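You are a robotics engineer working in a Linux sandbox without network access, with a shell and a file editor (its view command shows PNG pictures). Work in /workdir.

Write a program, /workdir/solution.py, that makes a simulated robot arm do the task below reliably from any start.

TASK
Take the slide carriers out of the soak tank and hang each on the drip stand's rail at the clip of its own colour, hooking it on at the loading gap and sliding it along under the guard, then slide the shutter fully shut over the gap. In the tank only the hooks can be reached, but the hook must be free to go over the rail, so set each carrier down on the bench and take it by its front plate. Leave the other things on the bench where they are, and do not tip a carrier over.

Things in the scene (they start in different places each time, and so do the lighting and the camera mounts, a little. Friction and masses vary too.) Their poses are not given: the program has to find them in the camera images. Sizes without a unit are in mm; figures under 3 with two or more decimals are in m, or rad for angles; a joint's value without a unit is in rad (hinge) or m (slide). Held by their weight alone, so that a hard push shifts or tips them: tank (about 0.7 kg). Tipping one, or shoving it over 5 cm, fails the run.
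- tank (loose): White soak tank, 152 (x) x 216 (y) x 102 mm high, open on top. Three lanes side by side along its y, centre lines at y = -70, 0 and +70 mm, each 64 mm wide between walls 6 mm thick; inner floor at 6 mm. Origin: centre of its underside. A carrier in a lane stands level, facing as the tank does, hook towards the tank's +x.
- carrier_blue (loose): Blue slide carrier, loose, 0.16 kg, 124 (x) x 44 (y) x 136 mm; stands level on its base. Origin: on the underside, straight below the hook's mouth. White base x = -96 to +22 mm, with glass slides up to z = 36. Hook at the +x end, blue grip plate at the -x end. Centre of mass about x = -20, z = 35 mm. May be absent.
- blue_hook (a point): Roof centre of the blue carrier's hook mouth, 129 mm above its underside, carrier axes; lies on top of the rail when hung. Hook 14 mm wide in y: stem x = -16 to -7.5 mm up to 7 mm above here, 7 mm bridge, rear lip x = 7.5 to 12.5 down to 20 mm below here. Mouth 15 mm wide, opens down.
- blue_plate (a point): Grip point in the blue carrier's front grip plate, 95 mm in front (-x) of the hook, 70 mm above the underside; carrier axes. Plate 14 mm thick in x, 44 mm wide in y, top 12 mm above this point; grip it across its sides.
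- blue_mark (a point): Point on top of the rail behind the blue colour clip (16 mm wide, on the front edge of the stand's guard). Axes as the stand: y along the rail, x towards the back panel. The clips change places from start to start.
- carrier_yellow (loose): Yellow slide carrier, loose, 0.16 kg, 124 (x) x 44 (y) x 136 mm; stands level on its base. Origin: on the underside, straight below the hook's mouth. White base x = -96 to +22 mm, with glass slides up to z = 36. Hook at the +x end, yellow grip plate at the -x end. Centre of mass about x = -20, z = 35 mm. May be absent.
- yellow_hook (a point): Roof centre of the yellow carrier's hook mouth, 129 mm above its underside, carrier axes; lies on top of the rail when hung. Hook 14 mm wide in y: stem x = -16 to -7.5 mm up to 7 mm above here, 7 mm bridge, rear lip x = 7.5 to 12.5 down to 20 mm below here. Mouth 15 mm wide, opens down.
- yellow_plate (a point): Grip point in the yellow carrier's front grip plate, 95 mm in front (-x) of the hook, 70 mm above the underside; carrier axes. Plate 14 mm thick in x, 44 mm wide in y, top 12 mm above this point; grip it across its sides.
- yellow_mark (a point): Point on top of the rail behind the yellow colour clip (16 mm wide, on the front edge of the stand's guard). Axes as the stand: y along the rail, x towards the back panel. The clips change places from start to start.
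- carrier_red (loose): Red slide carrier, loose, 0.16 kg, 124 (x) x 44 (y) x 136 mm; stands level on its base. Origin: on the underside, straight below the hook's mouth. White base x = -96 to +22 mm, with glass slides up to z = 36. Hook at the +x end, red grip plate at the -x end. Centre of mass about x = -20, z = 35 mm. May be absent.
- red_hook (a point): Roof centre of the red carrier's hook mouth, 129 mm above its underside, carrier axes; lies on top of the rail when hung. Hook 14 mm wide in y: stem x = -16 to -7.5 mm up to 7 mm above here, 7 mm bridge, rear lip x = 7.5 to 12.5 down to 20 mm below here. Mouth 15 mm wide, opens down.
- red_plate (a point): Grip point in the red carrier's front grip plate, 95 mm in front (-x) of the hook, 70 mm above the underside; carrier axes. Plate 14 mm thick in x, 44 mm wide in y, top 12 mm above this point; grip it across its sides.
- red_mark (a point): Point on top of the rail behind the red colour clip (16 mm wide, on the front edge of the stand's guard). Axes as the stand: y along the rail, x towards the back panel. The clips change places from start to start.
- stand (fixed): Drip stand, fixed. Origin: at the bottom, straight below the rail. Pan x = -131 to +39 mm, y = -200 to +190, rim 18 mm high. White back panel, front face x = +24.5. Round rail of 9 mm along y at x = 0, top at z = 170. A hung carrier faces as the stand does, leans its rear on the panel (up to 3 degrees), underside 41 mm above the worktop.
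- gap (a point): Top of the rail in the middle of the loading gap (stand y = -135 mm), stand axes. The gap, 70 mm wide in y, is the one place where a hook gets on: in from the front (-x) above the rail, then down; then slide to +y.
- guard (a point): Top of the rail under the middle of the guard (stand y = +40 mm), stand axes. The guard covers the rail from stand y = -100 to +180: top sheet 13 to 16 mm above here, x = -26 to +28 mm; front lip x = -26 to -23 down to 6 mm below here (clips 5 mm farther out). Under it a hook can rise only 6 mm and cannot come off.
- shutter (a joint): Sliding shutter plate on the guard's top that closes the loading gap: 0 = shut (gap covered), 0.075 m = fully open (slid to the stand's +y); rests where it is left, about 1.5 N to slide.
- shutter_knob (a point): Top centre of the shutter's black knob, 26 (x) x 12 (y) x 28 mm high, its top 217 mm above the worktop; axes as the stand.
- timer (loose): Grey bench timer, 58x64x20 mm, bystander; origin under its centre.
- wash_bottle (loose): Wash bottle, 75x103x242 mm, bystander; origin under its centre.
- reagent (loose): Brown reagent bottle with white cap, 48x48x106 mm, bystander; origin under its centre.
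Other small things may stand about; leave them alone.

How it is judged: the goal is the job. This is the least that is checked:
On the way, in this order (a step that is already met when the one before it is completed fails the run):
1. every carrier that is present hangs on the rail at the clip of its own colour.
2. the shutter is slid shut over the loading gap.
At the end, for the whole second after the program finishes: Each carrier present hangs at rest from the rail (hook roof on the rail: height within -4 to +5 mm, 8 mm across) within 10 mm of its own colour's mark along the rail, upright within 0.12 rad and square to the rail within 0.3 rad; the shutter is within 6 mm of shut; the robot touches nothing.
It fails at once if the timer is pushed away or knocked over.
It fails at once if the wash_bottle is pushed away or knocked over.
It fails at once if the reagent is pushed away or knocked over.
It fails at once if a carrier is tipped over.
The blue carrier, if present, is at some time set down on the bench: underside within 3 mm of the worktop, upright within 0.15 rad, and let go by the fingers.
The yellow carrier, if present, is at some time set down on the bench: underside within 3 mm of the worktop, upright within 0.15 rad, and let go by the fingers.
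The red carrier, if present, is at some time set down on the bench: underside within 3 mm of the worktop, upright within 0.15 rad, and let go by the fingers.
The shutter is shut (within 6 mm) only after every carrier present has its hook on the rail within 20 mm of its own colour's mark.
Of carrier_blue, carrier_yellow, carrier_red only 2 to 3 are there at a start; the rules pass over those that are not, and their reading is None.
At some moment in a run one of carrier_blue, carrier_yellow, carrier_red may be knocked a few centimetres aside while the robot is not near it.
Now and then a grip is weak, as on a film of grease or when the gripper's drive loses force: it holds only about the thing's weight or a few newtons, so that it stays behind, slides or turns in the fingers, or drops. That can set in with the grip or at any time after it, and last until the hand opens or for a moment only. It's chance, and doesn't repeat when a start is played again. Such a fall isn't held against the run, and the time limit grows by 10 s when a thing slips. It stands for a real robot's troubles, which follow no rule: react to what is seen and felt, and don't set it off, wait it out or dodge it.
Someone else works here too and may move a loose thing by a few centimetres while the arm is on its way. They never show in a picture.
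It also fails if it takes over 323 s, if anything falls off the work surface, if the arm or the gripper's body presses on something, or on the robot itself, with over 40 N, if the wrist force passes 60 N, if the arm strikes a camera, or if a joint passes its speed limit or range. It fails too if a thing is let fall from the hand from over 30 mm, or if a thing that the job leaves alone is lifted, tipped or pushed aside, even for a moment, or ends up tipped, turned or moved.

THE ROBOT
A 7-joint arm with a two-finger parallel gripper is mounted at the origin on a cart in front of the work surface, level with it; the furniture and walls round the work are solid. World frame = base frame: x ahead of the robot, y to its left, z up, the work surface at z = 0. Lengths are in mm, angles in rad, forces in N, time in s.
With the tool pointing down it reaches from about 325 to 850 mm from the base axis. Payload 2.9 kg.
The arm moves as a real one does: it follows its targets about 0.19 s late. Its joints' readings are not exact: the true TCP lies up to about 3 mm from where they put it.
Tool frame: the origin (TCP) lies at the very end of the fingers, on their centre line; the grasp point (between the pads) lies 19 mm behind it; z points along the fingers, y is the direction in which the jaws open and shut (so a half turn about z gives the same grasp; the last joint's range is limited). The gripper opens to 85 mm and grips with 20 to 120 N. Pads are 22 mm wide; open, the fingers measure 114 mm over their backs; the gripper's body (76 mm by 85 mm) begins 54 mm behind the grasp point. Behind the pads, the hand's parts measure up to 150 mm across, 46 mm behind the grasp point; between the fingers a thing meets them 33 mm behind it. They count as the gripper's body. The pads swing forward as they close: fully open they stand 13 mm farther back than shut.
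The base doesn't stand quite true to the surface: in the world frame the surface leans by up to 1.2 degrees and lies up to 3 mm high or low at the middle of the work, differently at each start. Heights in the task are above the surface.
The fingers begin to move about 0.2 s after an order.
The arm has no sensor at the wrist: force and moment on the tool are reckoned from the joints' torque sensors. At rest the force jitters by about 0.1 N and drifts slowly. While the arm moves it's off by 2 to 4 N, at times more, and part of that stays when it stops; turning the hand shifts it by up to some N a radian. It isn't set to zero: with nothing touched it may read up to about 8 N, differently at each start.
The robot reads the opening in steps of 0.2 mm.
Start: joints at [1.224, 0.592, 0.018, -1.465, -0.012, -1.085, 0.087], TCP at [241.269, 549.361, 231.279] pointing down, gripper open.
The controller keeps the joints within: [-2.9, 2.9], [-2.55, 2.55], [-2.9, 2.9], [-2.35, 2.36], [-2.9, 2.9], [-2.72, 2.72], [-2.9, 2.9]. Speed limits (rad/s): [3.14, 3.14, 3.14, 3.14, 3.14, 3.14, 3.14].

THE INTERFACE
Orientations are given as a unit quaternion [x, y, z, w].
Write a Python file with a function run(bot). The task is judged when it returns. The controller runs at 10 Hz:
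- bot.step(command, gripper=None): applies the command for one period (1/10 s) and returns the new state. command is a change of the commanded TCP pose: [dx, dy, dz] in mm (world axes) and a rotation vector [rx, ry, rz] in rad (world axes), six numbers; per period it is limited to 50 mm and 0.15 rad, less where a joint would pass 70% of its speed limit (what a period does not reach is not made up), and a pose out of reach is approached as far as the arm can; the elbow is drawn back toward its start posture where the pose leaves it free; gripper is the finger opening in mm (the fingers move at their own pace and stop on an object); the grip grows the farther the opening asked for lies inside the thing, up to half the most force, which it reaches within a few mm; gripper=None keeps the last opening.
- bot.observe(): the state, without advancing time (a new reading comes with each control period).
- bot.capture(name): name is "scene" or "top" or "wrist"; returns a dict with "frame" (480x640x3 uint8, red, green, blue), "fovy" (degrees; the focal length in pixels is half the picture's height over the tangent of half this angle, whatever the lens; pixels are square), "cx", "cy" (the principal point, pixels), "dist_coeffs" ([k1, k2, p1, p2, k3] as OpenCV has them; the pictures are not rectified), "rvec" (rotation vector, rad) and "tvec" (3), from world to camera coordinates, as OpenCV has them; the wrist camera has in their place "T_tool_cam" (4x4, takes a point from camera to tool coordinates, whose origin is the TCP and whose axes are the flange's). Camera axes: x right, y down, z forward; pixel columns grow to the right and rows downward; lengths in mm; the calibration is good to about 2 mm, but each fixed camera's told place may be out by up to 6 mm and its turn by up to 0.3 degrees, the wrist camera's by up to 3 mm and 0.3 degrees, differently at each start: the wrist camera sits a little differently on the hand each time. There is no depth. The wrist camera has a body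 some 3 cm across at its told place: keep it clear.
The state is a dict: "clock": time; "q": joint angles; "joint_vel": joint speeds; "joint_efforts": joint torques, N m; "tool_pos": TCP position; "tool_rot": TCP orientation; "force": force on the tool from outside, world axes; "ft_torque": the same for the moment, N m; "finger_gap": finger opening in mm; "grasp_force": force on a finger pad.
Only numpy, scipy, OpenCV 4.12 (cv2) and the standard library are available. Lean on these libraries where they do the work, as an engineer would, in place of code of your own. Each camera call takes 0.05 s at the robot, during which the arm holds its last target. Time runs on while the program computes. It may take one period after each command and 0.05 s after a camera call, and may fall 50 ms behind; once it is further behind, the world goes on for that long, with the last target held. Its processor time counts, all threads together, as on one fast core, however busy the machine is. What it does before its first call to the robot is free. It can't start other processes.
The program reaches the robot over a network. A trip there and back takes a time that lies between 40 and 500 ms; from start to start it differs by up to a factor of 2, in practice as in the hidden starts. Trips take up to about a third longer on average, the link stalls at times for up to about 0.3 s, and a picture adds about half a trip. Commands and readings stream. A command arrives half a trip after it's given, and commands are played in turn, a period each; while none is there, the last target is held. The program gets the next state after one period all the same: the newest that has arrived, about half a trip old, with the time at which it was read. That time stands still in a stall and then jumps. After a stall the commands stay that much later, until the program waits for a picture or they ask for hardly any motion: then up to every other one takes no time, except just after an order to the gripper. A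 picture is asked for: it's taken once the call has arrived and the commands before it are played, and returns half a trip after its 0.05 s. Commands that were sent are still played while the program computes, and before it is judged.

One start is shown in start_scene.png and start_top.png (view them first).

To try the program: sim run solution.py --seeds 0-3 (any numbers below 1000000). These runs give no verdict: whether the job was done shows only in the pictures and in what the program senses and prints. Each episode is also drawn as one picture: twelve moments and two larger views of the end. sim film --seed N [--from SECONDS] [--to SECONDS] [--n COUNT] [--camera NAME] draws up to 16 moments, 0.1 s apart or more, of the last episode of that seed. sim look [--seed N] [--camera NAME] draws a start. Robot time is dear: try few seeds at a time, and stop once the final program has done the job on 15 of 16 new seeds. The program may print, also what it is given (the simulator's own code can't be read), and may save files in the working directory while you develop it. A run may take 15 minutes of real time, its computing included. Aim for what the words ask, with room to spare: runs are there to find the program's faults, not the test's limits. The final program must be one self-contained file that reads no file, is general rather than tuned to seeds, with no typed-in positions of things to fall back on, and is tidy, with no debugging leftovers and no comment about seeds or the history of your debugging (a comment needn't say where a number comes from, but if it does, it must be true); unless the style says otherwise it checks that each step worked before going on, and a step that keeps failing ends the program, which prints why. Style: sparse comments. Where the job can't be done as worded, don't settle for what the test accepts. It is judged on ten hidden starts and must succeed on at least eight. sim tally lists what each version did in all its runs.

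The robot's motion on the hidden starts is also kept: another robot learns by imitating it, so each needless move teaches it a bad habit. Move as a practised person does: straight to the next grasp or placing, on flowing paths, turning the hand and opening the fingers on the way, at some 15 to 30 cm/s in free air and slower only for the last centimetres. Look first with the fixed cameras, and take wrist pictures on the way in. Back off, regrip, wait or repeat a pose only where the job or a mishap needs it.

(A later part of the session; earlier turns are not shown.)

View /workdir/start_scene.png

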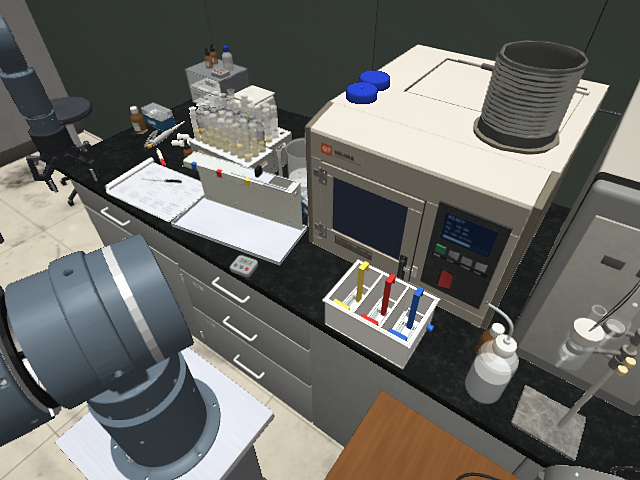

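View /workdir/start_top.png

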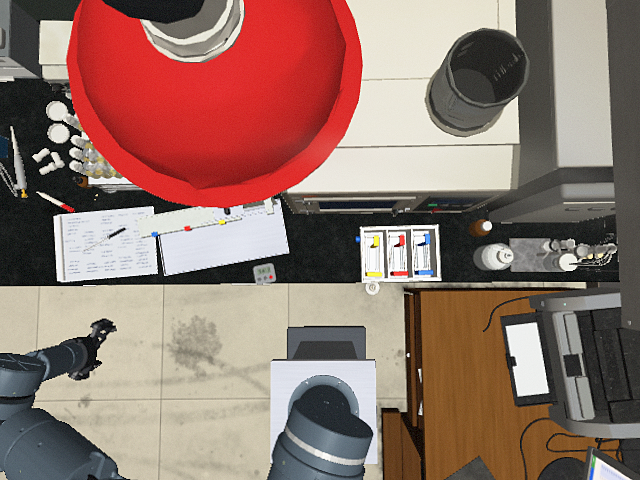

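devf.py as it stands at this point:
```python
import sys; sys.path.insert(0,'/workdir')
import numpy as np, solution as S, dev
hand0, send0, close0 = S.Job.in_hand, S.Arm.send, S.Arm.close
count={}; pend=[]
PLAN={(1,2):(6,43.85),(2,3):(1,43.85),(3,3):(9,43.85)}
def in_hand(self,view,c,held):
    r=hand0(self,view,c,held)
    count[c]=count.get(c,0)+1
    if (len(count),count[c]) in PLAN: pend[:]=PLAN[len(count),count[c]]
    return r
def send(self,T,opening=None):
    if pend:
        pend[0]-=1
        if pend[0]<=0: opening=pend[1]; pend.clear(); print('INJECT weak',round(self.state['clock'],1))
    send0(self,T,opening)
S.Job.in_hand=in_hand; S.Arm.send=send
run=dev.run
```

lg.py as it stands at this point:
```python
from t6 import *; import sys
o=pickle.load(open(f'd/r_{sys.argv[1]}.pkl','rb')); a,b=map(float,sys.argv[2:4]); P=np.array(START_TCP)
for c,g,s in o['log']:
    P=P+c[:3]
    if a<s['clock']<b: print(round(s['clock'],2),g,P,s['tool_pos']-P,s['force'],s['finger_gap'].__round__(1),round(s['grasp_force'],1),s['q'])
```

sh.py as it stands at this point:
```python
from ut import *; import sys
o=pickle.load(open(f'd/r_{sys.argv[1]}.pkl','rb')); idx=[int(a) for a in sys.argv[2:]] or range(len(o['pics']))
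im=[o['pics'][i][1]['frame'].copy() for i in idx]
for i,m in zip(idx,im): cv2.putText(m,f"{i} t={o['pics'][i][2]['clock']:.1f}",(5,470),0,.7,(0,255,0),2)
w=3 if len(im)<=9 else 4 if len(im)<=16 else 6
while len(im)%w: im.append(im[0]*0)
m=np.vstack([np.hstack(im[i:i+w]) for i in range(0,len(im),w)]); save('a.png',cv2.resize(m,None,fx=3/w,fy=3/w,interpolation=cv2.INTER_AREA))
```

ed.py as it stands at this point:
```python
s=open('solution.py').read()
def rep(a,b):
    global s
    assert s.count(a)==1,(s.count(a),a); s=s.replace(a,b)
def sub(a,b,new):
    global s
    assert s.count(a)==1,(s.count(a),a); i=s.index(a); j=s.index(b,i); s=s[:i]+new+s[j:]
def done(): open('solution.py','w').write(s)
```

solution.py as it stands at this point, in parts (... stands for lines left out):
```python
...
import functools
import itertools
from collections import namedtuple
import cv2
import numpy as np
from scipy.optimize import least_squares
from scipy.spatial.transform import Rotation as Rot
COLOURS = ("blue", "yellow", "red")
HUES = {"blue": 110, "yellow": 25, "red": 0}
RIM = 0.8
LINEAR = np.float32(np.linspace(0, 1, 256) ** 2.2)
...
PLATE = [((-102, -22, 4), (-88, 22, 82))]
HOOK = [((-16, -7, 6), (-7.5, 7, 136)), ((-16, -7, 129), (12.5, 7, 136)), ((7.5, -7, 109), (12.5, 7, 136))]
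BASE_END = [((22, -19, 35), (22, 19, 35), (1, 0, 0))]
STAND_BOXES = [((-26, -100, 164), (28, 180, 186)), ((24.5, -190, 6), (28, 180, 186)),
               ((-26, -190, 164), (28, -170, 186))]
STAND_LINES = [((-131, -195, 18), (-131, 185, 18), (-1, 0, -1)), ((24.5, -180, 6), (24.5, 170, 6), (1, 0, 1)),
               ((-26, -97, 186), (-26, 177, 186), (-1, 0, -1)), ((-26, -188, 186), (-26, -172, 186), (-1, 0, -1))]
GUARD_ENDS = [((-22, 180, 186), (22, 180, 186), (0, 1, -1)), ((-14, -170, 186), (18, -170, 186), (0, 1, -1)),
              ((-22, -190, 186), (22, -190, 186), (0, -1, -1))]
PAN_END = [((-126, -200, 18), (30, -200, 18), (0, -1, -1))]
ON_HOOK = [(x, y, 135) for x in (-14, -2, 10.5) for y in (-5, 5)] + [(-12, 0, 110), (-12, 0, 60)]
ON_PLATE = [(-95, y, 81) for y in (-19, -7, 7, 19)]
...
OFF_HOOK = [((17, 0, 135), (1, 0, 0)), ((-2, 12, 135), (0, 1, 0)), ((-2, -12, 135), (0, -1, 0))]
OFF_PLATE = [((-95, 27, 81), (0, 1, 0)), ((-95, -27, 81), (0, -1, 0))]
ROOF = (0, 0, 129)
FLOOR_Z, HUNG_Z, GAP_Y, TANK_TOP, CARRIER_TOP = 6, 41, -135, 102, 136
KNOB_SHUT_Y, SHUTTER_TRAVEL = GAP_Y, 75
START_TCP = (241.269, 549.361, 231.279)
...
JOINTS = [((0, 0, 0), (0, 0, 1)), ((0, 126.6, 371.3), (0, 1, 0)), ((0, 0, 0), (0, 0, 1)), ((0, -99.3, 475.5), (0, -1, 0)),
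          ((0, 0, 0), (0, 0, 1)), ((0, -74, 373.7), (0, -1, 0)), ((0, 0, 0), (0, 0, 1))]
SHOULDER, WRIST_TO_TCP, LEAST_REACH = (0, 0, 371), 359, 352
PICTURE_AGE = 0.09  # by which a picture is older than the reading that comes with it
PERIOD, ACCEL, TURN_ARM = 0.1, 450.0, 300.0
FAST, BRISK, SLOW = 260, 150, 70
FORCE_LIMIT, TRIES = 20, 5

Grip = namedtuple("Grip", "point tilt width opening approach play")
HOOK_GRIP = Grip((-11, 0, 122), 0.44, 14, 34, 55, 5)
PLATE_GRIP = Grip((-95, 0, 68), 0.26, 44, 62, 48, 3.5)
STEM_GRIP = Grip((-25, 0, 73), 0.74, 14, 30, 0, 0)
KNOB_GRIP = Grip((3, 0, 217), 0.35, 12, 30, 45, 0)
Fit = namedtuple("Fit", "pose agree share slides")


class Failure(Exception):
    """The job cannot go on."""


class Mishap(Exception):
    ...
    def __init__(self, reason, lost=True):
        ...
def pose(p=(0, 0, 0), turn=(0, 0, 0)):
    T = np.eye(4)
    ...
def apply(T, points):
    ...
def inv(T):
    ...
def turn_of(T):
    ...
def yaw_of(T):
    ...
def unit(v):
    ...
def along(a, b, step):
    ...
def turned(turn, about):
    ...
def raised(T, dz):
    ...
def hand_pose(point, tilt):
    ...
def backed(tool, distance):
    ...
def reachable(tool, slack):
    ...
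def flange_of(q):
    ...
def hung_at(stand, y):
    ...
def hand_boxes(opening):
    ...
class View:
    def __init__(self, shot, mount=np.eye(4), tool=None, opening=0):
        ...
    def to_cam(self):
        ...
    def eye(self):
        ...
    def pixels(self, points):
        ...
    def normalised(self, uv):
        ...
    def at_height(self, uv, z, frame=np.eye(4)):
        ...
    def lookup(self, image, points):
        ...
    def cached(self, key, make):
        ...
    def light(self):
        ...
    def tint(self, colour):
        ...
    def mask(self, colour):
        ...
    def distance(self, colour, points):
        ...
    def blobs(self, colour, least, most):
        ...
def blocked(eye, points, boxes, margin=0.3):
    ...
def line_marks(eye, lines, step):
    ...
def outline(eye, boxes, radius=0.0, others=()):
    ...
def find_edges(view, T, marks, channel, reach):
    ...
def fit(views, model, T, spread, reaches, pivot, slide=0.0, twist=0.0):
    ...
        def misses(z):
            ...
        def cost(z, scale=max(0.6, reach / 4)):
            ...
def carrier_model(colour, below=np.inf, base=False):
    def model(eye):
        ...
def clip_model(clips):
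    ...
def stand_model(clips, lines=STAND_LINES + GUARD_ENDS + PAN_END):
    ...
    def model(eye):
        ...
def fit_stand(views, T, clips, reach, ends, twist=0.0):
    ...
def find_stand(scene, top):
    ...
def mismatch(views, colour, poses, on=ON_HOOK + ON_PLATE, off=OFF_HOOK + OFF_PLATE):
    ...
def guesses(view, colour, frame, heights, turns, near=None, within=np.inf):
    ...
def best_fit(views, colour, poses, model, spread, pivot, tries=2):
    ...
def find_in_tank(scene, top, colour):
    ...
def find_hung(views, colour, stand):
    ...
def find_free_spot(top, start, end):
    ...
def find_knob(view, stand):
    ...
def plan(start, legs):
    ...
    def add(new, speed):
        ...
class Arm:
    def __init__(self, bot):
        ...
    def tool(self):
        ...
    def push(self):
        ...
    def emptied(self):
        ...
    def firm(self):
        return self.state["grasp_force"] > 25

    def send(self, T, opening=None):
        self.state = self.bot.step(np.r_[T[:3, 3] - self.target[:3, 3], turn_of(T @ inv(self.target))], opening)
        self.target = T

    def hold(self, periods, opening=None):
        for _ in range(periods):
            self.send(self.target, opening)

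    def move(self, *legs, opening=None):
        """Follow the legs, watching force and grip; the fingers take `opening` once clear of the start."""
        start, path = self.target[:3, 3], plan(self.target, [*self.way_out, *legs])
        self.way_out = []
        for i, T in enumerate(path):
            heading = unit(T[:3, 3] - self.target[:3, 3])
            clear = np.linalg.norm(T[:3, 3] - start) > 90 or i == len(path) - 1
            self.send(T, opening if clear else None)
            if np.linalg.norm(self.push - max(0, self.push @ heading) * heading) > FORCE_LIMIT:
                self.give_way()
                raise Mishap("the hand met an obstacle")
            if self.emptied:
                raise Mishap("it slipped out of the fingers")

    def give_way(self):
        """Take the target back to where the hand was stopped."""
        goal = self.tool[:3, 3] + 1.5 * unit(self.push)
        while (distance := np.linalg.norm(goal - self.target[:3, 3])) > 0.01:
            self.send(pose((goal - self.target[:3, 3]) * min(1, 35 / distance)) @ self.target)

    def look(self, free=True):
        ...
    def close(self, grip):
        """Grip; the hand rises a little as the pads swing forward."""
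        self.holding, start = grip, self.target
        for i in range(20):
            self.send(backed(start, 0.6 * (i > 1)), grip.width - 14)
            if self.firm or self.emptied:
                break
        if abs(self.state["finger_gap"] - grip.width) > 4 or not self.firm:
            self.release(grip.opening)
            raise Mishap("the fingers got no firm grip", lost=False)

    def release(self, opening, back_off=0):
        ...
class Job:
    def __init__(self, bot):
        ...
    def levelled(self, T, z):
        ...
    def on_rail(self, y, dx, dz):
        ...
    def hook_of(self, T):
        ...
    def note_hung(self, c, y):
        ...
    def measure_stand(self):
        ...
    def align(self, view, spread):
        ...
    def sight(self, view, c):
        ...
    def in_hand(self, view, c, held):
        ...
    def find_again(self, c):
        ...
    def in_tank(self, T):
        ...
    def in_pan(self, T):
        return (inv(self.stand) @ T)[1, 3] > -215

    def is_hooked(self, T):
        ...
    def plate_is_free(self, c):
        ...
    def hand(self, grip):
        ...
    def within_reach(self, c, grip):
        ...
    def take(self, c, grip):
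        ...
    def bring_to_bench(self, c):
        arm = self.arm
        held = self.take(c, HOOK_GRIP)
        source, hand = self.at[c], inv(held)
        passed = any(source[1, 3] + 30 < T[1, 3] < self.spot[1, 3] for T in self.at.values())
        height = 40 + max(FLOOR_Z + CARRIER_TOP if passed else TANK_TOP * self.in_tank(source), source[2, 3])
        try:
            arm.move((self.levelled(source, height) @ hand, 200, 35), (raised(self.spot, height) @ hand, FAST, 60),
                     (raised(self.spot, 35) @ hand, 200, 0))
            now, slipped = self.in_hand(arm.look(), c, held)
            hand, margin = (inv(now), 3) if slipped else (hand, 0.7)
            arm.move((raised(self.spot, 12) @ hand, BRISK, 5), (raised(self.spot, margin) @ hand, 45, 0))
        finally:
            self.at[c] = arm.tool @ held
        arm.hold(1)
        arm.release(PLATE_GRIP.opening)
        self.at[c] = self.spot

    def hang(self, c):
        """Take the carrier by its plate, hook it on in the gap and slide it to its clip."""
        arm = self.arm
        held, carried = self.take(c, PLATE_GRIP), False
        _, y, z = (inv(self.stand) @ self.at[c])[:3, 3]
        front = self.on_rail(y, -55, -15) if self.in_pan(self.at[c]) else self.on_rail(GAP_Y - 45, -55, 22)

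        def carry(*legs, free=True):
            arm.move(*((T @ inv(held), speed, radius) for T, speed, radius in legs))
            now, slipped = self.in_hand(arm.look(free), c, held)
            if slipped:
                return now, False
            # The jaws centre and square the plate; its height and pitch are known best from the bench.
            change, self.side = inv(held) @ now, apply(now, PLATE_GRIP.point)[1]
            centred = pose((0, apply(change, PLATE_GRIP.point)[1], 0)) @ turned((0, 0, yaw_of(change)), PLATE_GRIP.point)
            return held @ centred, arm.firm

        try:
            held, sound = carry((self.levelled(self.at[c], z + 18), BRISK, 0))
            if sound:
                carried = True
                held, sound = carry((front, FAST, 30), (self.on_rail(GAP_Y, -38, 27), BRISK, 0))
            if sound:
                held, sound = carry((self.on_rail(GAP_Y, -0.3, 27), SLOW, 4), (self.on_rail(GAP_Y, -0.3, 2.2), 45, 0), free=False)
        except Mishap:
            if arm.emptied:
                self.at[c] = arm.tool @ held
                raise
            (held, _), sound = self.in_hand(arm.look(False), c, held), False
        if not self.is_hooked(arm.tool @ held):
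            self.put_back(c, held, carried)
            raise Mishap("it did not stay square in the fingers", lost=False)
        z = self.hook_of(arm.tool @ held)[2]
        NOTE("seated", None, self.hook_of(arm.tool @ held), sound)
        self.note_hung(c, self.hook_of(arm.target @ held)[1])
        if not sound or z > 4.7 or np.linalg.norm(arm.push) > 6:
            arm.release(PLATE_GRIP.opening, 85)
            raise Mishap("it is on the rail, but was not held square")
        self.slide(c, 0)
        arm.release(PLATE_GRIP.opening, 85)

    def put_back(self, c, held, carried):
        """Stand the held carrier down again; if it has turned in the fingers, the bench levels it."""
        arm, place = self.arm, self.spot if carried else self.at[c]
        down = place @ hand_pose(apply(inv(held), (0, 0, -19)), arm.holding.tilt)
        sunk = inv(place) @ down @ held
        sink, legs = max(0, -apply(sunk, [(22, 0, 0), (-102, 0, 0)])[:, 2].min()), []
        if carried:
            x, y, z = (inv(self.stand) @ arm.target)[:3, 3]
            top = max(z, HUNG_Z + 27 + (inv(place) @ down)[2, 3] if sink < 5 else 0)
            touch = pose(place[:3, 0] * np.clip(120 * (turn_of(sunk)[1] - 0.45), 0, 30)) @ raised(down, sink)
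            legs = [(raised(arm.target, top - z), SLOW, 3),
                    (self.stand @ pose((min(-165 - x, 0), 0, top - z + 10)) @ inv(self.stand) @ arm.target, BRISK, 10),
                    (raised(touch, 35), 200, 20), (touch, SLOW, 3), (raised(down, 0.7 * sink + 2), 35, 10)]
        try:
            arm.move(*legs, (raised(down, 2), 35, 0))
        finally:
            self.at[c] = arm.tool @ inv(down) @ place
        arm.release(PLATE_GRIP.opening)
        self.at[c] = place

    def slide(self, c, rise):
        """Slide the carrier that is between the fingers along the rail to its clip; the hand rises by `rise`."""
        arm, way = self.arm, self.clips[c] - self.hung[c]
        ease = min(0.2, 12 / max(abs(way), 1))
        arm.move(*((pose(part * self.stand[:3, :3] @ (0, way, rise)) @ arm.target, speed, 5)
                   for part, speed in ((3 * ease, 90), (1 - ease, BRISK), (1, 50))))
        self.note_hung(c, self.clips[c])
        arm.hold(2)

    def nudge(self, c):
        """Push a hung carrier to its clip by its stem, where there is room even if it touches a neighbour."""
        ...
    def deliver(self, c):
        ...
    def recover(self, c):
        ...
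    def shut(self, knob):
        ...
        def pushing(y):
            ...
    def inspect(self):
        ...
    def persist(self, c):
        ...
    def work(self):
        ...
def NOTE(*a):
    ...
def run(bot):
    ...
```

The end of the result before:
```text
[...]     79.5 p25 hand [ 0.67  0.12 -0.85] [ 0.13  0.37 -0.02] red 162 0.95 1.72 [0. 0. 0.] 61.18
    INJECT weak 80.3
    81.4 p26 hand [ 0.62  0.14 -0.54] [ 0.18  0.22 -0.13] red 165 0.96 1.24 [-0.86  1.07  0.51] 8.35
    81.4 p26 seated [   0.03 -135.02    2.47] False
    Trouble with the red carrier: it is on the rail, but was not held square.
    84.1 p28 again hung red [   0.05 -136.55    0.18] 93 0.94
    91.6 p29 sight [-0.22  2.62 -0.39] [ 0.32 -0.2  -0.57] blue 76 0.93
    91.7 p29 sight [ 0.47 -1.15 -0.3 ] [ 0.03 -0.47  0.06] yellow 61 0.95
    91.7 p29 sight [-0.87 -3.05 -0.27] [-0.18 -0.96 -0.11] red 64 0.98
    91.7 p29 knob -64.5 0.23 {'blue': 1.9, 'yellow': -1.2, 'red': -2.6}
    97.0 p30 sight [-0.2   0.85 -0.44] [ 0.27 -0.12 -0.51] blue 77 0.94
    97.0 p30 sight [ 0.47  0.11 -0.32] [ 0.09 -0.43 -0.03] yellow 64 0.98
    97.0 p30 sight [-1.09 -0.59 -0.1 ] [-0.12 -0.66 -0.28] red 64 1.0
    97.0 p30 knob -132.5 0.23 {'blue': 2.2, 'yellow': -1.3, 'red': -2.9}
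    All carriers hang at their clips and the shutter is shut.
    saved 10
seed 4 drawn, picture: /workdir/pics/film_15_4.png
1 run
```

```bash
cd /workdir && sed -i 's/^PLAN=.*/PLAN={(1,2):(5,43.95),(2,3):(1,43.95)}/' devf.py && sim run devf.py --seeds 7
```

```text
seed 7: stopped at 23.41 s: the force at the wrist passed 60 N (23.41 s, 0.57 s of it while the program computed)
  peaks (forces smoothed over 0.04 s; joint_speed as a share of its limit): {'wrist_N': 66.95, 'joint_speed': 0.34}
  printed:
    0.4 p1 tank blue 0.32
    0.4 p1 tank yellow 0.34
    0.4 p1 tank red 4.6
    5.2 p3 stand [572.61 296.51   7.49] [ 0.84 -0.53 17.19] 794 0.95 {'blue': -50.0, 'yellow': 139.3, 'red': 44.6} [-0.    0.14  0.24]
    5.2 p3 spot [533.43 -49.77   1.75] [ 0.9 -0.4  0. ]
    8.5 p4 sight [-2.93  1.54 -0.  ] [ 0.    0.   -0.54] yellow 95 0.92
    14.1 p5 hand [ 0.55  1.82 -0.71] [ 0.12  0.15 -0.23] yellow 83 0.89 1.13 [0. 0. 0.] 60.11
    17.1 p6 sight [1.18 0.14 0.  ] [ 0.   -0.   -0.09] yellow 141 0.9
    19.6 p7 hand [ 0.22  0.46 -0.35] [ 0.25  0.29 -0.57] yellow 171 0.97 0.95 [0. 0. 0.] 61.2
    INJECT weak 19.9
    21.6 p8 hand [-129.86   -1.59  -77.44] [-0.09 66.18 -0.12] yellow 21 0.1 154.79 [-8.48  3.98  3.49] 20.2
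    saved 11
seed 7 drawn, picture: /workdir/pics/film_16_7.png
1 run
```

```bash
cd /workdir && python3 lg.py 11 19.5 24 | cut -c1-105; python3 sh.py 11 7 8; sim film --seed 7 --from 19.8 --to 23.4 --n 12 --camera scene
```

View /workdir/a.png

```text
19.65 None [445.08 -48.24  70.43] [-0.81 -2.33 -1.08] [ 0.54 -5.95 -3.7 ] 43.0 61.2 [-0.03  0.56 -0.02 -2
19.76 None [446.65 -43.49  72.17] [-2.46 -6.86 -2.79] [ 0.58 -6.35 -3.54] 43.0 61.2 [-0.03  0.56 -0.02 -2
19.85 None [449.26 -35.56  75.06] [ -4.89 -13.19  -5.44] [ 0.66 -6.91 -3.69] 43.0 61.2 [-0.02  0.56 -0.02
19.94 None [452.92 -24.47  79.12] [ -7.28 -20.97  -8.01] [-0.3  -7.44 -3.12] 43.0 61.2 [-0.01  0.56 -0.02
20.06 43.95 [457.62 -10.2   84.34] [ -9.16 -27.47 -10.08] [-0.32 -7.76 -2.49] 43.0 61.2 [ 0.01  0.55 -0.0
20.15 None [463.24   6.83  90.56] [-11.7  -35.42 -12.93] [-0.42 -7.03 -2.19] 43.0 61.2 [ 0.04  0.55 -0.04
20.26 None [469.32  25.29  97.31] [-13.12 -39.95 -14.61] [ 0.63 -7.   -2.08] 44.0 8.1 [ 0.08  0.54 -0.05 
20.35 None [475.23  43.24 103.86] [-13.93 -43.63 -15.84] [ 0.27 -6.93 -2.03] 44.0 2.1 [ 0.11  0.53 -0.06 
20.46 None [480.38  59.86 109.64] [-13.11 -41.6  -14.8 ] [-0.32 -7.17 -1.03] 44.0 2.7 [ 0.16  0.53 -0.07 
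20.56 None [484.43  76.37 114.4 ] [-11.29 -40.32 -13.06] [-2.15 -9.63  3.85] 44.0 6.5 [ 0.2   0.52 -0.08 
20.66 None [487.14  92.83 117.95] [-14.07 -44.9  -12.08] [-14.65 -29.82   1.17] 44.2 38.3 [ 0.24  0.52 -0
20.76 None [476.71  60.47 109.65] [-7.24  0.49 -1.36] [-27.57 -33.21   2.71] 44.2 48.8 [ 0.28  0.52 -0.11
20.85 None [472.27  46.69 106.12] [-2.18 29.91  3.92] [-28.11   0.54   2.59] 44.2 25.7 [ 0.31  0.52 -0.1 
20.95 None [472.27  46.69 106.12] [-1.91 25.44  3.36] [-20.66   3.72  -1.53] 44.2 23.2 [ 0.28  0.51 -0.08
21.06 None [472.27  46.69 106.12] [-1.37 10.75  2.5 ] [-11.3   -2.4   -1.24] 44.2 20.9 [ 0.23  0.5  -0.06
21.15 None [472.27  46.69 106.12] [-1.41  4.84  2.22] [-8.7  -2.34 -0.46] 44.2 20.3 [ 0.21  0.5  -0.06 -2
21.66 None [472.27  46.69 109.3 ] [-1.47  2.34 -1.42] [-7.44 -2.02 -0.07] 44.2 20.1 [ 0.2   0.5  -0.05 -2
21.77 None [472.26  46.68 114.74] [-1.46  2.35 -6.86] [-7.4  -2.14 -0.23] 44.2 20.1 [ 0.2   0.5  -0.05 -2
21.87 None [472.18  46.45 121.51] [ -1.33   2.69 -12.53] [-10.01  -2.79  -1.33] 44.2 19.8 [ 0.2   0.5  -0
21.96 None [471.73  45.01 126.78] [ -1.03   3.69 -15.03] [-8.85 -2.83 -2.76] 44.2 20.2 [ 0.2   0.49 -0.06
22.02 None [470.65  41.38 128.3 ] [ -0.47   6.58 -13.  ] [-2.44 -3.37 -2.65] 44.2 19.6 [ 0.2   0.48 -0.06
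22.16 None [468.91  35.48 126.36] [ 1.28 11.45 -3.29] [-4.04 -1.27 -3.7 ] 44.2 21.3 [ 0.21  0.47 -0.08 -2
22.26 None [466.41  26.99 122.5 ] [ 3.89 17.93  4.32] [-3.84  0.99 -3.13] 44.2 24.6 [ 0.21  0.46 -0.08 -2
22.36 None [463.11  15.79 117.4 ] [ 7.09 27.28 10.6 ] [-3.11  2.94 -2.46] 44.2 27.6 [ 0.21  0.46 -0.09 -2
22.47 None [459.32   2.89 111.52] [10.6  38.4  16.58] [-3.73  5.66 -1.87] 44.2 30.6 [ 0.21  0.46 -0.09 -2
22.55 None [455.39 -10.46 105.44] [13.85 47.85 22.24] [-5.47  9.41 -0.04] 44.2 39.0 [ 0.2   0.46 -0.09 -2
22.66 None [451.65 -23.17  99.66] [15.72 50.19 25.48] [-5.8   7.55  3.72] 44.2 50.6 [ 0.18  0.46 -0.09 -2
22.76 None [448.45 -34.02  94.51] [16.8  48.36 25.58] [-3.38  6.62  1.85] 44.2 47.6 [ 0.16  0.47 -0.09 -2
22.86 None [445.97 -42.46  88.87] [17.34 41.79 26.02] [-3.98  1.35 10.92] 44.2 27.9 [ 0.13  0.48 -0.09 -2
22.97 None [444.27 -48.23  80.86] [15.72 31.06 27.99] [ 0.34 -4.04  1.67] 44.0 0.0 [ 0.1   0.49 -0.09 -2.
23.07 None [443.45 -51.02  71.52] [11.54 19.17 30.33] [ 0.24 -5.02  1.82] 44.0 0.0 [ 0.07  0.5  -0.09 -2.
23.17 None [443.25 -51.71  63.37] [ 6.71 11.38 29.06] [ 0.59 -4.29  2.25] 44.0 0.0 [ 0.04  0.52 -0.08 -2.
23.26 None [443.24 -51.74  57.11] [ 3.87  5.91 26.21] [ 0.75 -5.03  1.47] 44.0 0.0 [ 0.01  0.54 -0.06 -2.
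23.36 None [443.24 -51.74  53.73] [ 3.46  1.7  20.77] [-9.51 -0.16 50.52] 44.0 25.6 [-0.01  0.55 -0.04 -2
picture: /workdir/pics/part_1_7.png
```

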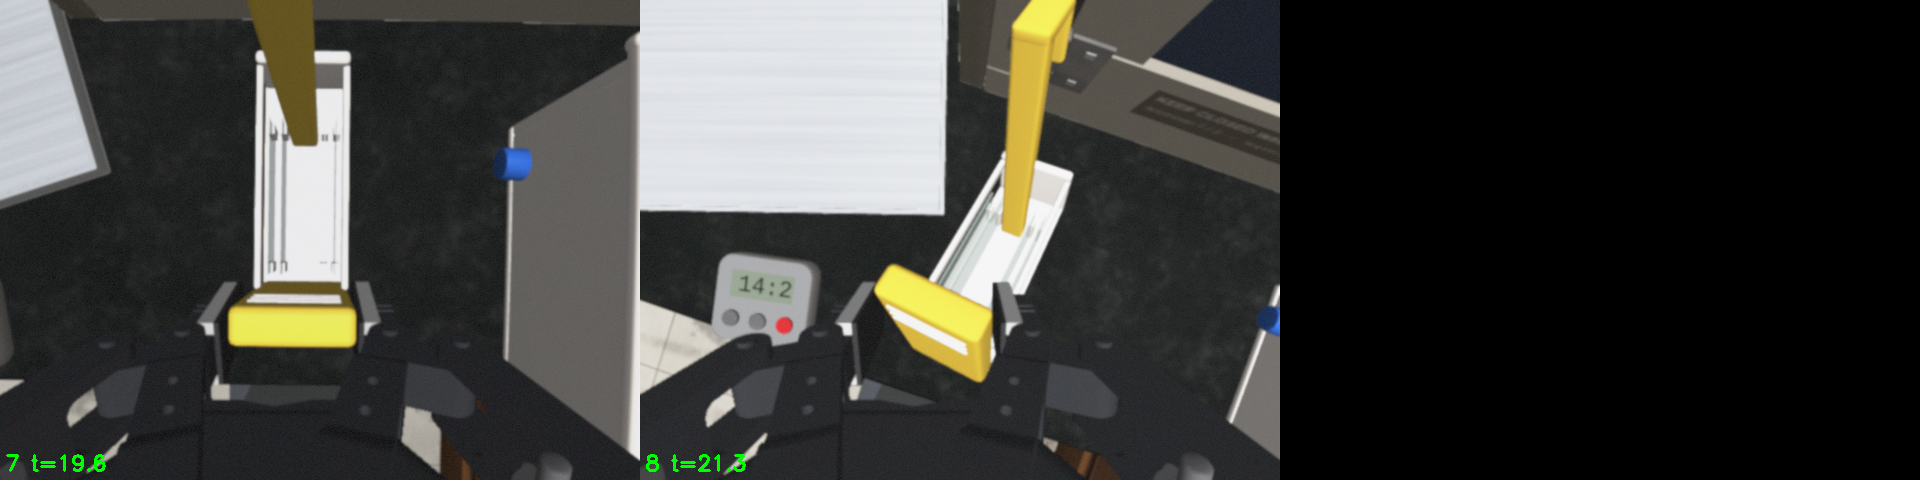

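View /workdir/pics/part_1_7.png

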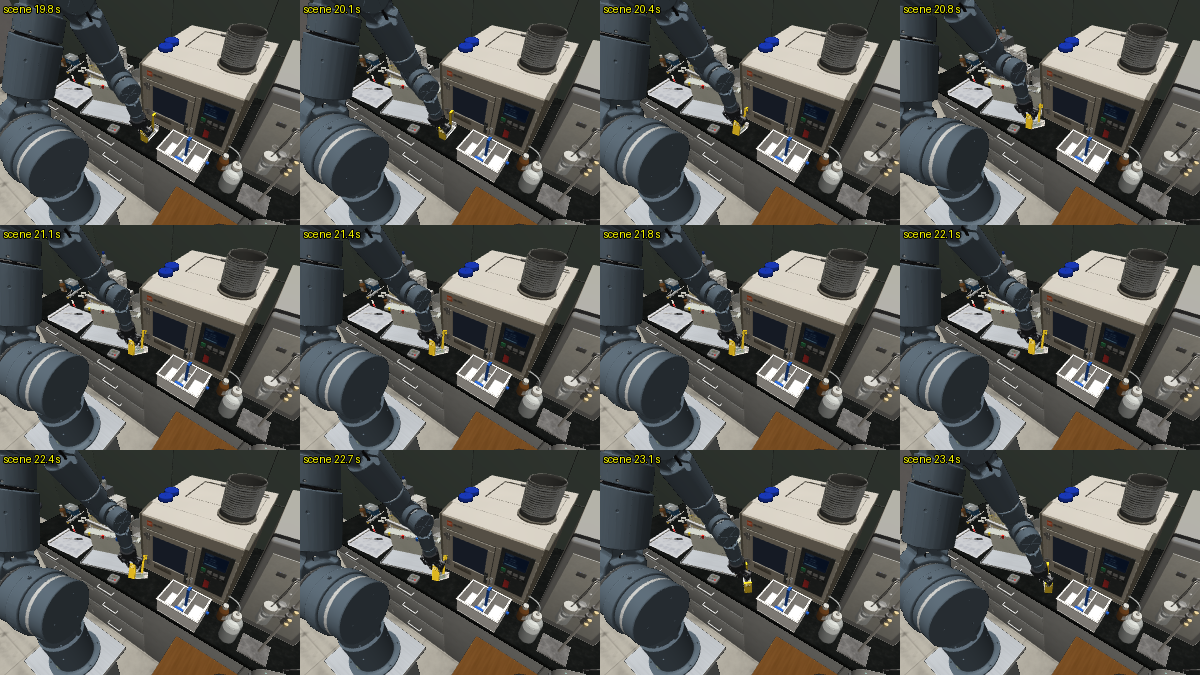

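```bash
cd /workdir && cat > t18.py <<'E'
import pickle,sys,numpy as np
for k in map(int,sys.argv[1:]):
    o=pickle.load(open(f'd/r_{k}.pkl','rb')); cur=None; seg=[]
    for c,g,s in o['log']+[(0,99,None)]:
        if g is not None: cur=g
        if cur in (0,30) and s is not None and (seg or s['grasp_force']>3): seg.append(s)
        elif seg:
            f=np.array([s['grasp_force'] for s in seg]); t=np.array([s['clock'] for s in seg])
            if f.max()>20 or cur!=30:
              low=f[2:]<52
              print(k,'t',round(t[0],1),'dur',round(t[-1]-t[0],1),'gap',round(seg[min(2,len(seg)-1)]['finger_gap']),'min',f[2:].min().round(1) if len(f)>2 else f, ' '.join(f"{a-t[0]:.1f}:{b:.0f}/{s['finger_gap']:.1f}" for a,b,s,l in zip(t[2:],f[2:],seg[2:],low) if l)[:330])
            seg=[]
E
python3 t18.py 3 4 5 6 7 8 9 10
```

```text
3 t 10.0 dur 4.6 gap 13 min 58.4 
3 t 18.3 dur 7.0 gap 43 min 61.1 
3 t 31.0 dur 4.1 gap 13 min 59.3 
3 t 39.0 dur 7.1 gap 43 min 61.1 
3 t 50.7 dur 0.4 gap 11 min 61.2 
4 t 10.3 dur 4.9 gap 13 min 58.4 
4 t 18.8 dur 19.0 gap 43 min 61.2 
4 t 43.9 dur 4.0 gap 13 min 60.2 
4 t 51.5 dur 6.8 gap 43 min 61.5 
4 t 64.4 dur 4.4 gap 13 min 58.5 
4 t 72.5 dur 0.5 gap 43 min 62.9 
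4 t 79.9 dur 6.3 gap 43 min 61.4 
4 t 94.9 dur 0.6 gap 42 min 60.9 
4 t 104.1 dur 0.6 gap 42 min 60.9 
4 t 111.6 dur 0.7 gap 43 min 3.1 0.2:46/43.4 0.3:7/44.0 0.4:3/44.2 0.5:4/44.0 0.6:6/44.0 0.7:7/44.0
4 t 118.9 dur 0.5 gap 42 min 60.9 
5 t 10.5 dur 4.9 gap 13 min 60.0 
5 t 19.0 dur 21.2 gap 43 min 61.1 
5 t 46.5 dur 4.0 gap 13 min 59.2 
5 t 54.2 dur 1.3 gap 44 min 4.1 0.2:14/43.8 0.3:6/44.0 0.4:6/44.0 0.5:5/44.0 0.6:4/44.0 0.7:6/43.8 0.8:6/43.8 1.1:6/43.8 1.2:6/43.8 1.3:6/43.8
5 t 58.7 dur 7.0 gap 43 min 61.0 
5 t 71.9 dur 4.5 gap 13 min 58.3 
5 t 80.1 dur 6.3 gap 43 min 61.1 
5 t 94.9 dur 0.7 gap 43 min 61.8 
5 t 104.7 dur 0.6 gap 42 min 61.2 
5 t 114.5 dur 0.5 gap 42 min 61.2 
5 t 123.8 dur 0.6 gap 42 min 61.1 
6 t 10.0 dur 4.0 gap 13 min 58.3 
6 t 17.5 dur 20.7 gap 43 min 61.1 
6 t 44.9 dur 4.9 gap 13 min 58.4 
6 t 53.5 dur 7.2 gap 43 min 61.2 
6 t 66.8 dur 4.3 gap 13 min 58.6 
6 t 74.9 dur 6.6 gap 43 min 61.2 
7 t 10.5 dur 4.7 gap 13 min 11.8 0.8:12/13.8
7 t 18.9 dur 22.0 gap 43 min 61.6 
7 t 47.4 dur 4.2 gap 13 min 59.5 
7 t 55.3 dur 7.2 gap 43 min 61.3 
7 t 68.8 dur 4.7 gap 13 min 58.4 
7 t 77.3 dur 1.8 gap 43 min 21.2 0.3:23/43.6 0.4:22/43.6 0.5:22/43.6 0.6:21/43.6
7 t 82.4 dur 6.5 gap 43 min 61.4 
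7 t 96.0 dur 11.6 gap 30 min 0.0 0.2:4/30.0 0.3:4/30.0 0.4:4/30.0 0.5:4/30.0 0.6:5/30.0 0.7:4/30.0 0.8:2/30.0 0.9:0/30.0 1.0:0/30.0 1.1:0/30.0 1.2:0/30.0 1.3:0/30.0 1.4:0/30.0 1.5:0/30.0 1.6:0/30.0 1.7:0/30.0 1.8:0/30.0 1.9:0/30.0 2.0:0/30.0 2.0:0/30.0 2.0:0/30.0 2.3:0/30.0 2.4:0/30.0 2.8:0/30.0 3.0:0/30.0 3.1:0/30.0 3.2:0/30.0 3.3:0/30.0 3.4:0/30.0 3.5:0/30.0 
8 t 10.1 dur 5.1 gap 13 min 59.6 
8 t 18.6 dur 4.8 gap 43 min 61.2 
8 t 39.7 dur 1.4 gap 18 min 0.0 0.2:0/17.7 0.3:0/29.6 0.4:0/30.0 0.5:0/30.0 0.6:0/30.0 0.7:0/30.0 0.8:0/30.0 0.9:0/30.0 1.0:0/30.0 1.1:0/30.0 1.2:0/30.0 1.3:0/30.0 1.4:0/30.0
8 t 46.2 dur 4.2 gap 13 min 58.4 
8 t 54.0 dur 5.6 gap 43 min 61.2 
8 t 62.8 dur 6.4 gap 43 min 61.2 
9 t 10.0 dur 4.0 gap 13 min 58.4 
9 t 17.5 dur 4.9 gap 43 min 61.1 
9 t 37.9 dur 5.1 gap 13 min 58.3 
9 t 46.5 dur 7.1 gap 43 min 61.1 
9 t 59.7 dur 0.8 gap 13 min 0.0 0.3:23/13.6 0.4:22/13.6 0.5:21/13.6 0.6:18/13.6 0.7:12/13.2 0.8:0/0.4
9 t 67.1 dur 4.2 gap 13 min 58.4 
9 t 74.8 dur 6.8 gap 43 min 61.1 
9 t 88.1 dur 3.8 gap 14 min 0.0 0.2:6/14.0 0.3:0/16.5 0.4:0/29.2 0.5:0/30.0 0.6:0/30.0 0.7:0/30.0 0.8:0/30.0 0.9:0/30.0 1.0:0/30.0 1.1:0/30.0 1.2:0/30.0 1.3:0/30.0 1.4:0/30.0 1.5:0/30.0 1.6:0/30.0 1.7:0/30.0 1.8:0/30.0 1.9:0/30.0 2.0:0/30.0 2.1:0/30.0 2.2:0/30.0 2.3:0/30.0 2.4:0/30.0 2.5:0/30.0 2.6:0/30.0 2.7:0/30.0 2.8:0/30.0 2.9:0/30.0 3.0:0/30.0 3.1:0/30.0 
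9 t 93.1 dur 1.2 gap 14 min 0.0 0.2:1/14.0 0.3:1/14.0 0.4:0/26.1 0.5:0/30.0 0.6:0/30.0 0.7:0/30.0 0.8:0/30.0 0.9:0/30.0 1.0:0/30.0 1.1:0/30.0 1.2:0/30.0
10 t 10.5 dur 4.9 gap 13 min 58.5 
10 t 19.0 dur 1.5 gap 43 min 61.0 
10 t 27.3 dur 7.7 gap 43 min 61.0 
10 t 41.3 dur 4.1 gap 13 min 26.9 0.2:31/13.4 0.3:28/13.4 0.4:28/13.6 0.5:27/13.6 0.6:27/13.6 0.7:27/13.6 0.8:27/13.6 0.9:27/13.6 1.0:27/13.6 1.1:27/13.6 1.2:27/13.6 1.3:27/13.6 1.4:27/13.6 1.5:27/13.6 1.6:27/13.6 1.7:27/13.6 1.8:27/13.6 1.9:27/13.6 2.0:27/13.6 2.1:27/13.6 2.2:27/13.6 2.3:27/13.6 2.4:27/13.6 2.5:27/13.6 2.6:27/13.6 2.7:27/13.6 2.8:27/13.6 2.9:27
10 t 49.0 dur 2.8 gap 43 min 61.0 
10 t 68.4 dur 4.3 gap 13 min 58.3 
10 t 76.5 dur 3.8 gap 43 min 61.1
```

```bash
cd /workdir && cp solution.py old_v8.py && cat > e5.py <<'E'
from ed import *
rep('return self.state["grasp_force"] > 25','return self.state["grasp_force"] > 45')
sub("    def move(self, *legs, opening=None):","    def give_way",'''    def move(self, *legs, opening=None, until=lambda: False):
        """Follow the legs, watching force and grip; the fingers take `opening` once clear of the start."""
        start, path = self.target[:3, 3], plan(self.target, [*self.way_out, *legs])
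        self.way_out = []
        for i, T in enumerate(path):
            heading = unit(T[:3, 3] - self.target[:3, 3])
            clear = np.linalg.norm(T[:3, 3] - start) > 90 or i == len(path) - 1
            self.send(T, opening if clear else None)
            if np.linalg.norm(self.push - max(0, self.push @ heading) * heading) > FORCE_LIMIT:
                self.give_way()
                raise Mishap("the hand met an obstacle")
            if self.emptied:
                raise Mishap("it slipped out of the fingers")
            if until():
                return

    def lift(self, *legs):
        """Move off with a fresh grip; if it goes weak while the thing is still low, set it back and let go."""
        start = self.target

        def weak_and_low():
            return not self.firm and np.linalg.norm((self.target - start)[:3, 3]) < 25

        self.move(*legs, until=weak_and_low)
        if weak_and_low():
            self.send(start)
            self.release(self.holding.opening)
            raise Mishap("the grip went weak", lost=False)

''')
sub("        self.holding, start = grip, self.target","        if abs(self.state[\"finger_gap\"] - grip.width)",'''        self.holding, start, touching = grip, self.target, 0
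        for i in range(20):
            self.send(backed(start, 0.6 * (i > 1)), grip.width - 14)
            touching += self.state["finger_gap"] < grip.width + 1
            if self.firm or self.emptied or touching > 3:
                break
''')
sub('''        try:
            arm.move((self.levelled(source, height)''','''        arm.hold(1)''','''        try:
            arm.lift((raised(source, 12) @ hand, SLOW, 5), (self.levelled(source, height) @ hand, 200, 35),
                     (raised(self.spot, height) @ hand, FAST, 60), (raised(self.spot, 35) @ hand, 200, 0))
            now, slipped = self.in_hand(arm.look(), c, held)
            hand, margin = (inv(now), 3) if slipped else (hand, 0.7)
            arm.move((raised(self.spot, 12) @ hand, BRISK, 5), (raised(self.spot, margin) @ hand, 45, 0))
        finally:
            self.at[c] = arm.tool @ held if arm.holding else source
''')
sub("    def hang(self, c):","    def slide(",'''    def hang(self, c):
        """Take the carrier by its plate, hook it on in the gap and slide it to its clip."""
        arm, stand = self.arm, self.stand
        held = self.take(c, PLATE_GRIP)
        _, y, z = (inv(stand) @ self.at[c])[:3, 3]
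        front = self.on_rail(y, -55, -13) if self.in_pan(self.at[c]) else self.on_rail(GAP_Y - 45, -55, 22)
        stages = [[(front, FAST, 30), (self.on_rail(GAP_Y, -38, 27), BRISK, 0)],
                  [(self.on_rail(GAP_Y, -0.3, 27), SLOW, 4), (self.on_rail(GAP_Y, -0.3, 2.2), 45, 0)]]
        try:
            arm.lift((self.levelled(self.at[c], z + 18) @ inv(held), BRISK, 0))
            held, sound = self.check_plate(arm.look(), c, held)
            while sound and stages:
                legs = [(T @ inv(held), speed, radius) for T, speed, radius in stages.pop(0)]
                arm.move(*legs, until=lambda: not arm.firm)
                arrived = arm.firm
                held, sound = self.check_plate(arm.look(arrived and bool(stages)), c, held)
                sound = sound and arrived
        except Mishap:
            if arm.emptied:
                self.at[c] = arm.tool @ held
            if arm.emptied or not arm.holding:
                raise
            held, sound = self.in_hand(arm.look(False), c, held)[0], False
        if not self.is_hooked(arm.tool @ held):
            self.put_back(c, held, carried=len(stages) < 2)
            raise Mishap("it did not stay firm and square in the fingers", lost=False)
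        NOTE("seated", None, self.hook_of(arm.tool @ held), sound)
        self.note_hung(c, self.hook_of(arm.target @ held)[1])
        if not sound or self.hook_of(arm.tool @ held)[2] > 4.7 or np.linalg.norm(arm.push) > 6:
            arm.release(PLATE_GRIP.opening, 85)
            raise Mishap("it is on the rail, but not firm and square in the fingers")
        self.slide(c, 0)
        arm.release(PLATE_GRIP.opening, 85)

    def check_plate(self, view, c, held):
        """How the carrier sits in a grip on its plate, and whether that grip is sound."""
        now, slipped = self.in_hand(view, c, held)
        if slipped:
            return now, False
        # The jaws centre and square the plate; its height and pitch are known best from the bench.
        change, self.side = inv(held) @ now, apply(now, PLATE_GRIP.point)[1]
        centred = pose((0, apply(change, PLATE_GRIP.point)[1], 0)) @ turned((0, 0, yaw_of(change)), PLATE_GRIP.point)
        return held @ centred, self.arm.firm

    def put_back(self, c, held, carried):
        """Stand the carrier down on what it is over. If it droops, its far end drags and it pivots level."""
        arm, place, way = self.arm, self.at[c], []
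        hand = hand_pose(apply(inv(held), (0, 0, -19)), arm.holding.tilt)
        if carried and self.in_pan(arm.target @ inv(hand)):
            x, y, z = (inv(self.stand) @ arm.target @ inv(hand))[:3, 3]
            across, _, above = self.hook_of(arm.tool @ held)
            z += max(27 - above, 0) * (across > -20 and above > 0)
            arm.move(*((self.stand @ pose(p) @ hand, SLOW, 4) for p in ((x, y, z), (-40, GAP_Y, z))))
            arc = np.clip(turn_of(hand @ held)[1] / 0.7, 0, 1) if arm.firm else 1
            *way, place = (self.stand @ pose((x - arc * back, GAP_Y + y, z)) for x, back, y, z in INTO_PAN)
        elif carried:
            way, place = [raised(self.spot, 24)], self.spot
        try:
            if arm.firm:
                arm.hold(2, PLATE_GRIP.width - 0.15)
            arm.move(*((T @ hand, SLOW, 8) for T in way), (raised(place, 2) @ hand, 35, 0))
        finally:
            self.at[c] = arm.tool @ inv(hand)
        arm.release(PLATE_GRIP.opening)
        self.at[c] = place

''')
rep('''Fit = namedtuple''','''# From before the gap down into the pan: x, how much farther back for a drooping carrier, y from the gap, z.
INTO_PAN = [(-40, 22, 5, 60), (-40, 40, 13, 48), (-45, 35, 50, 34), (-45, 0, 57, 24), (-21, 0, 60, 24), (-19, 0, 60, 6)]
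Fit = namedtuple''')
rep("[1, 3] > -215","[1, 3] > -222")
done()
E
python3 e5.py; cat > devf.py <<'E'
import sys; sys.path.insert(0,'/workdir')
import numpy as np, solution as S, dev
hand0, send0, close0 = S.Job.in_hand, S.Arm.send, S.Arm.close
count={}; pend=[]; grips=[]
PLAN={(1,2):[(13,43.95)],(2,2):[(4,43.95),(2,30)]}
def in_hand(self,view,c,held):
    r=hand0(self,view,c,held)
    count[c]=count.get(c,0)+1
    if (len(count),count[c]) in PLAN: pend[:]=[list(p) for p in PLAN[len(count),count[c]]]
    return r
def close(self,g):
    close0(self,g); grips.append(g)
    if len(grips)==1: pend[:]=[[1,13.8]]
def send(self,T,opening=None):
    if pend:
        pend[0][0]-=1
        if pend[0][0]<=0: opening=pend.pop(0)[1]; print('INJECT',opening,round(self.state['clock'],1))
    send0(self,T,opening)
S.Job.in_hand=in_hand; S.Arm.send=send; S.Arm.close=close
run=dev.run
E
sim run devf.py --seeds 7
```

```text
seed 7: ran (84.9 s, 1.68 s of it while the program computed)
  peaks (forces smoothed over 0.04 s; joint_speed as a share of its limit): {'wrist_N': 24.67, 'joint_speed': 0.39}; upsets: ['carrier_blue knocked at 31.2 s']
  printed:
    0.4 p1 tank blue 0.32
    0.4 p1 tank yellow 0.34
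    0.4 p1 tank red 4.6
    5.3 p3 stand [572.65 296.5    7.38] [ 0.86 -0.52 17.17] 796 0.95 {'blue': -49.8, 'yellow': 139.4, 'red': 44.7} [-0.01  0.14  0.2 ]
    5.3 p3 spot [533.43 -49.77   1.53] [ 0.93 -0.38  0.  ]
    8.6 p4 sight [-2.89  1.54  0.  ] [ 0.  -0.  -0.6] yellow 94 0.91
    INJECT 13.8 10.1
    Trouble with the yellow carrier: the grip went weak.
    12.2 p5 sight [ 2.85 -1.77  0.  ] [-0.   -0.   -0.11] yellow 102 0.93
    17.8 p6 hand [ 0.37  2.73 -0.7 ] [ 0.2   0.17 -0.38] yellow 86 0.9 1.03 [0. 0. 0.] 59.8
    20.7 p7 sight [0.77 0.55 0.  ] [-0.   -0.   -0.19] yellow 144 0.92
    23.3 p8 hand [ 0.56  0.52 -0.05] [ 0.24  0.27 -0.56] yellow 171 0.96 1.16 [0. 0. 0.] 61.18
    INJECT 43.95 24.5
    25.4 p9 hand [-79.13   0.54 -48.32] [-0.08 44.77  0.76] yellow 211 0.79 86.53 [-0.84 -1.25 11.02] 2.9
    Trouble with the yellow carrier: it did not stay firm and square in the fingers.
    30.0 p10 sight [-7.85  0.51  0.  ] [ 0.   -0.    2.79] yellow 96 0.55
    32.5 p11 hand [-2.43 -1.08  4.71] [ 0.05  7.05 -0.23] yellow 134 0.76 16.47 [0. 0. 0.] 61.01
    Trouble with the yellow carrier: the hand met an obstacle.
    36.6 p13 again hung yellow [  -0.63 -113.08   -0.2 ] 3 0.03
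    37.5 p13 again [-28.3  -74.08   8.  ] [-0.1   5.38  2.72] yellow 137 0.8
    39.4 p14 sight [-0.24 -1.28  0.  ] [ 0.   -0.   -0.09] yellow 145 0.91
    41.9 p15 hand [0.1  0.27 0.25] [ 0.16  0.58 -0.03] yellow 175 0.97 1.43 [0. 0. 0.] 61.01
    43.7 p16 hand [0.09 0.24 0.69] [0.15 0.7  0.04] yellow 170 0.94 1.86 [0. 0. 0.] 61.06
    45.5 p17 hand [0.02 0.19 0.37] [0.17 0.65 0.01] yellow 176 0.98 1.53 [ 3.04 -0.95  1.93] 61.06
    45.5 p17 seated [   0.33 -135.19    2.9 ] True
    53.0 p18 sight [-13.45  -5.65  -0.  ] [-0.   -0.   -1.61] blue 86 0.89
    58.0 p19 hand [ 3.5   1.94 -1.24] [ 0.35 -1.05 -0.73] blue 87 0.94 4.61 [0. 0. 0.] 58.45
    61.2 p20 sight [ 2.54  0.02 -0.  ] [0.   0.   0.48] blue 124 0.81
    63.7 p21 hand [ 0.41  0.19 -0.14] [ 0.24  0.27 -0.06] blue 169 0.95 1.04 [0. 0. 0.] 61.2
    INJECT 43.95 64.0
    INJECT 30 64.2
    64.8 p22 hand [-10.09   0.63 -15.14] [ 0.35  9.19 -0.  ] blue 151 0.84 19.82 [-1.12 -0.6   0.14] 62.84
    Trouble with the blue carrier: it did not stay firm and square in the fingers.
    68.4 p23 sight [-2.98  0.04 -0.  ] [ 0.   -0.    0.38] blue 149 0.91
    70.8 p24 hand [-0.05  0.22 -0.38] [0.21 0.28 0.06] blue 171 0.97 0.69 [0. 0. 0.] 61.15
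    72.8 p25 hand [-0.08  0.27 -0.14] [0.19 0.44 0.  ] blue 172 0.96 0.93 [0. 0. 0.] 61.33
    74.7 p26 hand [-0.13  0.25 -0.37] [ 0.23  0.37 -0.03] blue 170 0.96 0.79 [ 1.76  1.43 -0.03] 61.37
    74.7 p26 seated [   0.05 -134.97    2.49] True
    78.3 p27 sight [-0.27  1.78 -0.18] [ 0.08  0.36 -0.15] yellow 71 0.86
    78.3 p27 sight [ 0.36 -2.53 -0.43] [-0.12 -0.66  0.15] blue 63 0.98
    78.4 p27 knob -69.5 -1.35 {'yellow': 1.6, 'blue': -2.3}
    83.5 p28 sight [-0.27  0.28 -0.18] [ 0.08  0.31 -0.19] yellow 70 0.85
    83.5 p28 sight [-0.03 -0.22 -0.2 ] [-0.08 -0.4  -0.03] blue 63 0.98
    83.6 p28 knob -132.75 -1.35 {'yellow': 1.7, 'blue': -2.3}
    All carriers hang at their clips and the shutter is shut.
    saved 12
seed 7 drawn, picture: /workdir/pics/film_17_7.png
1 run
```

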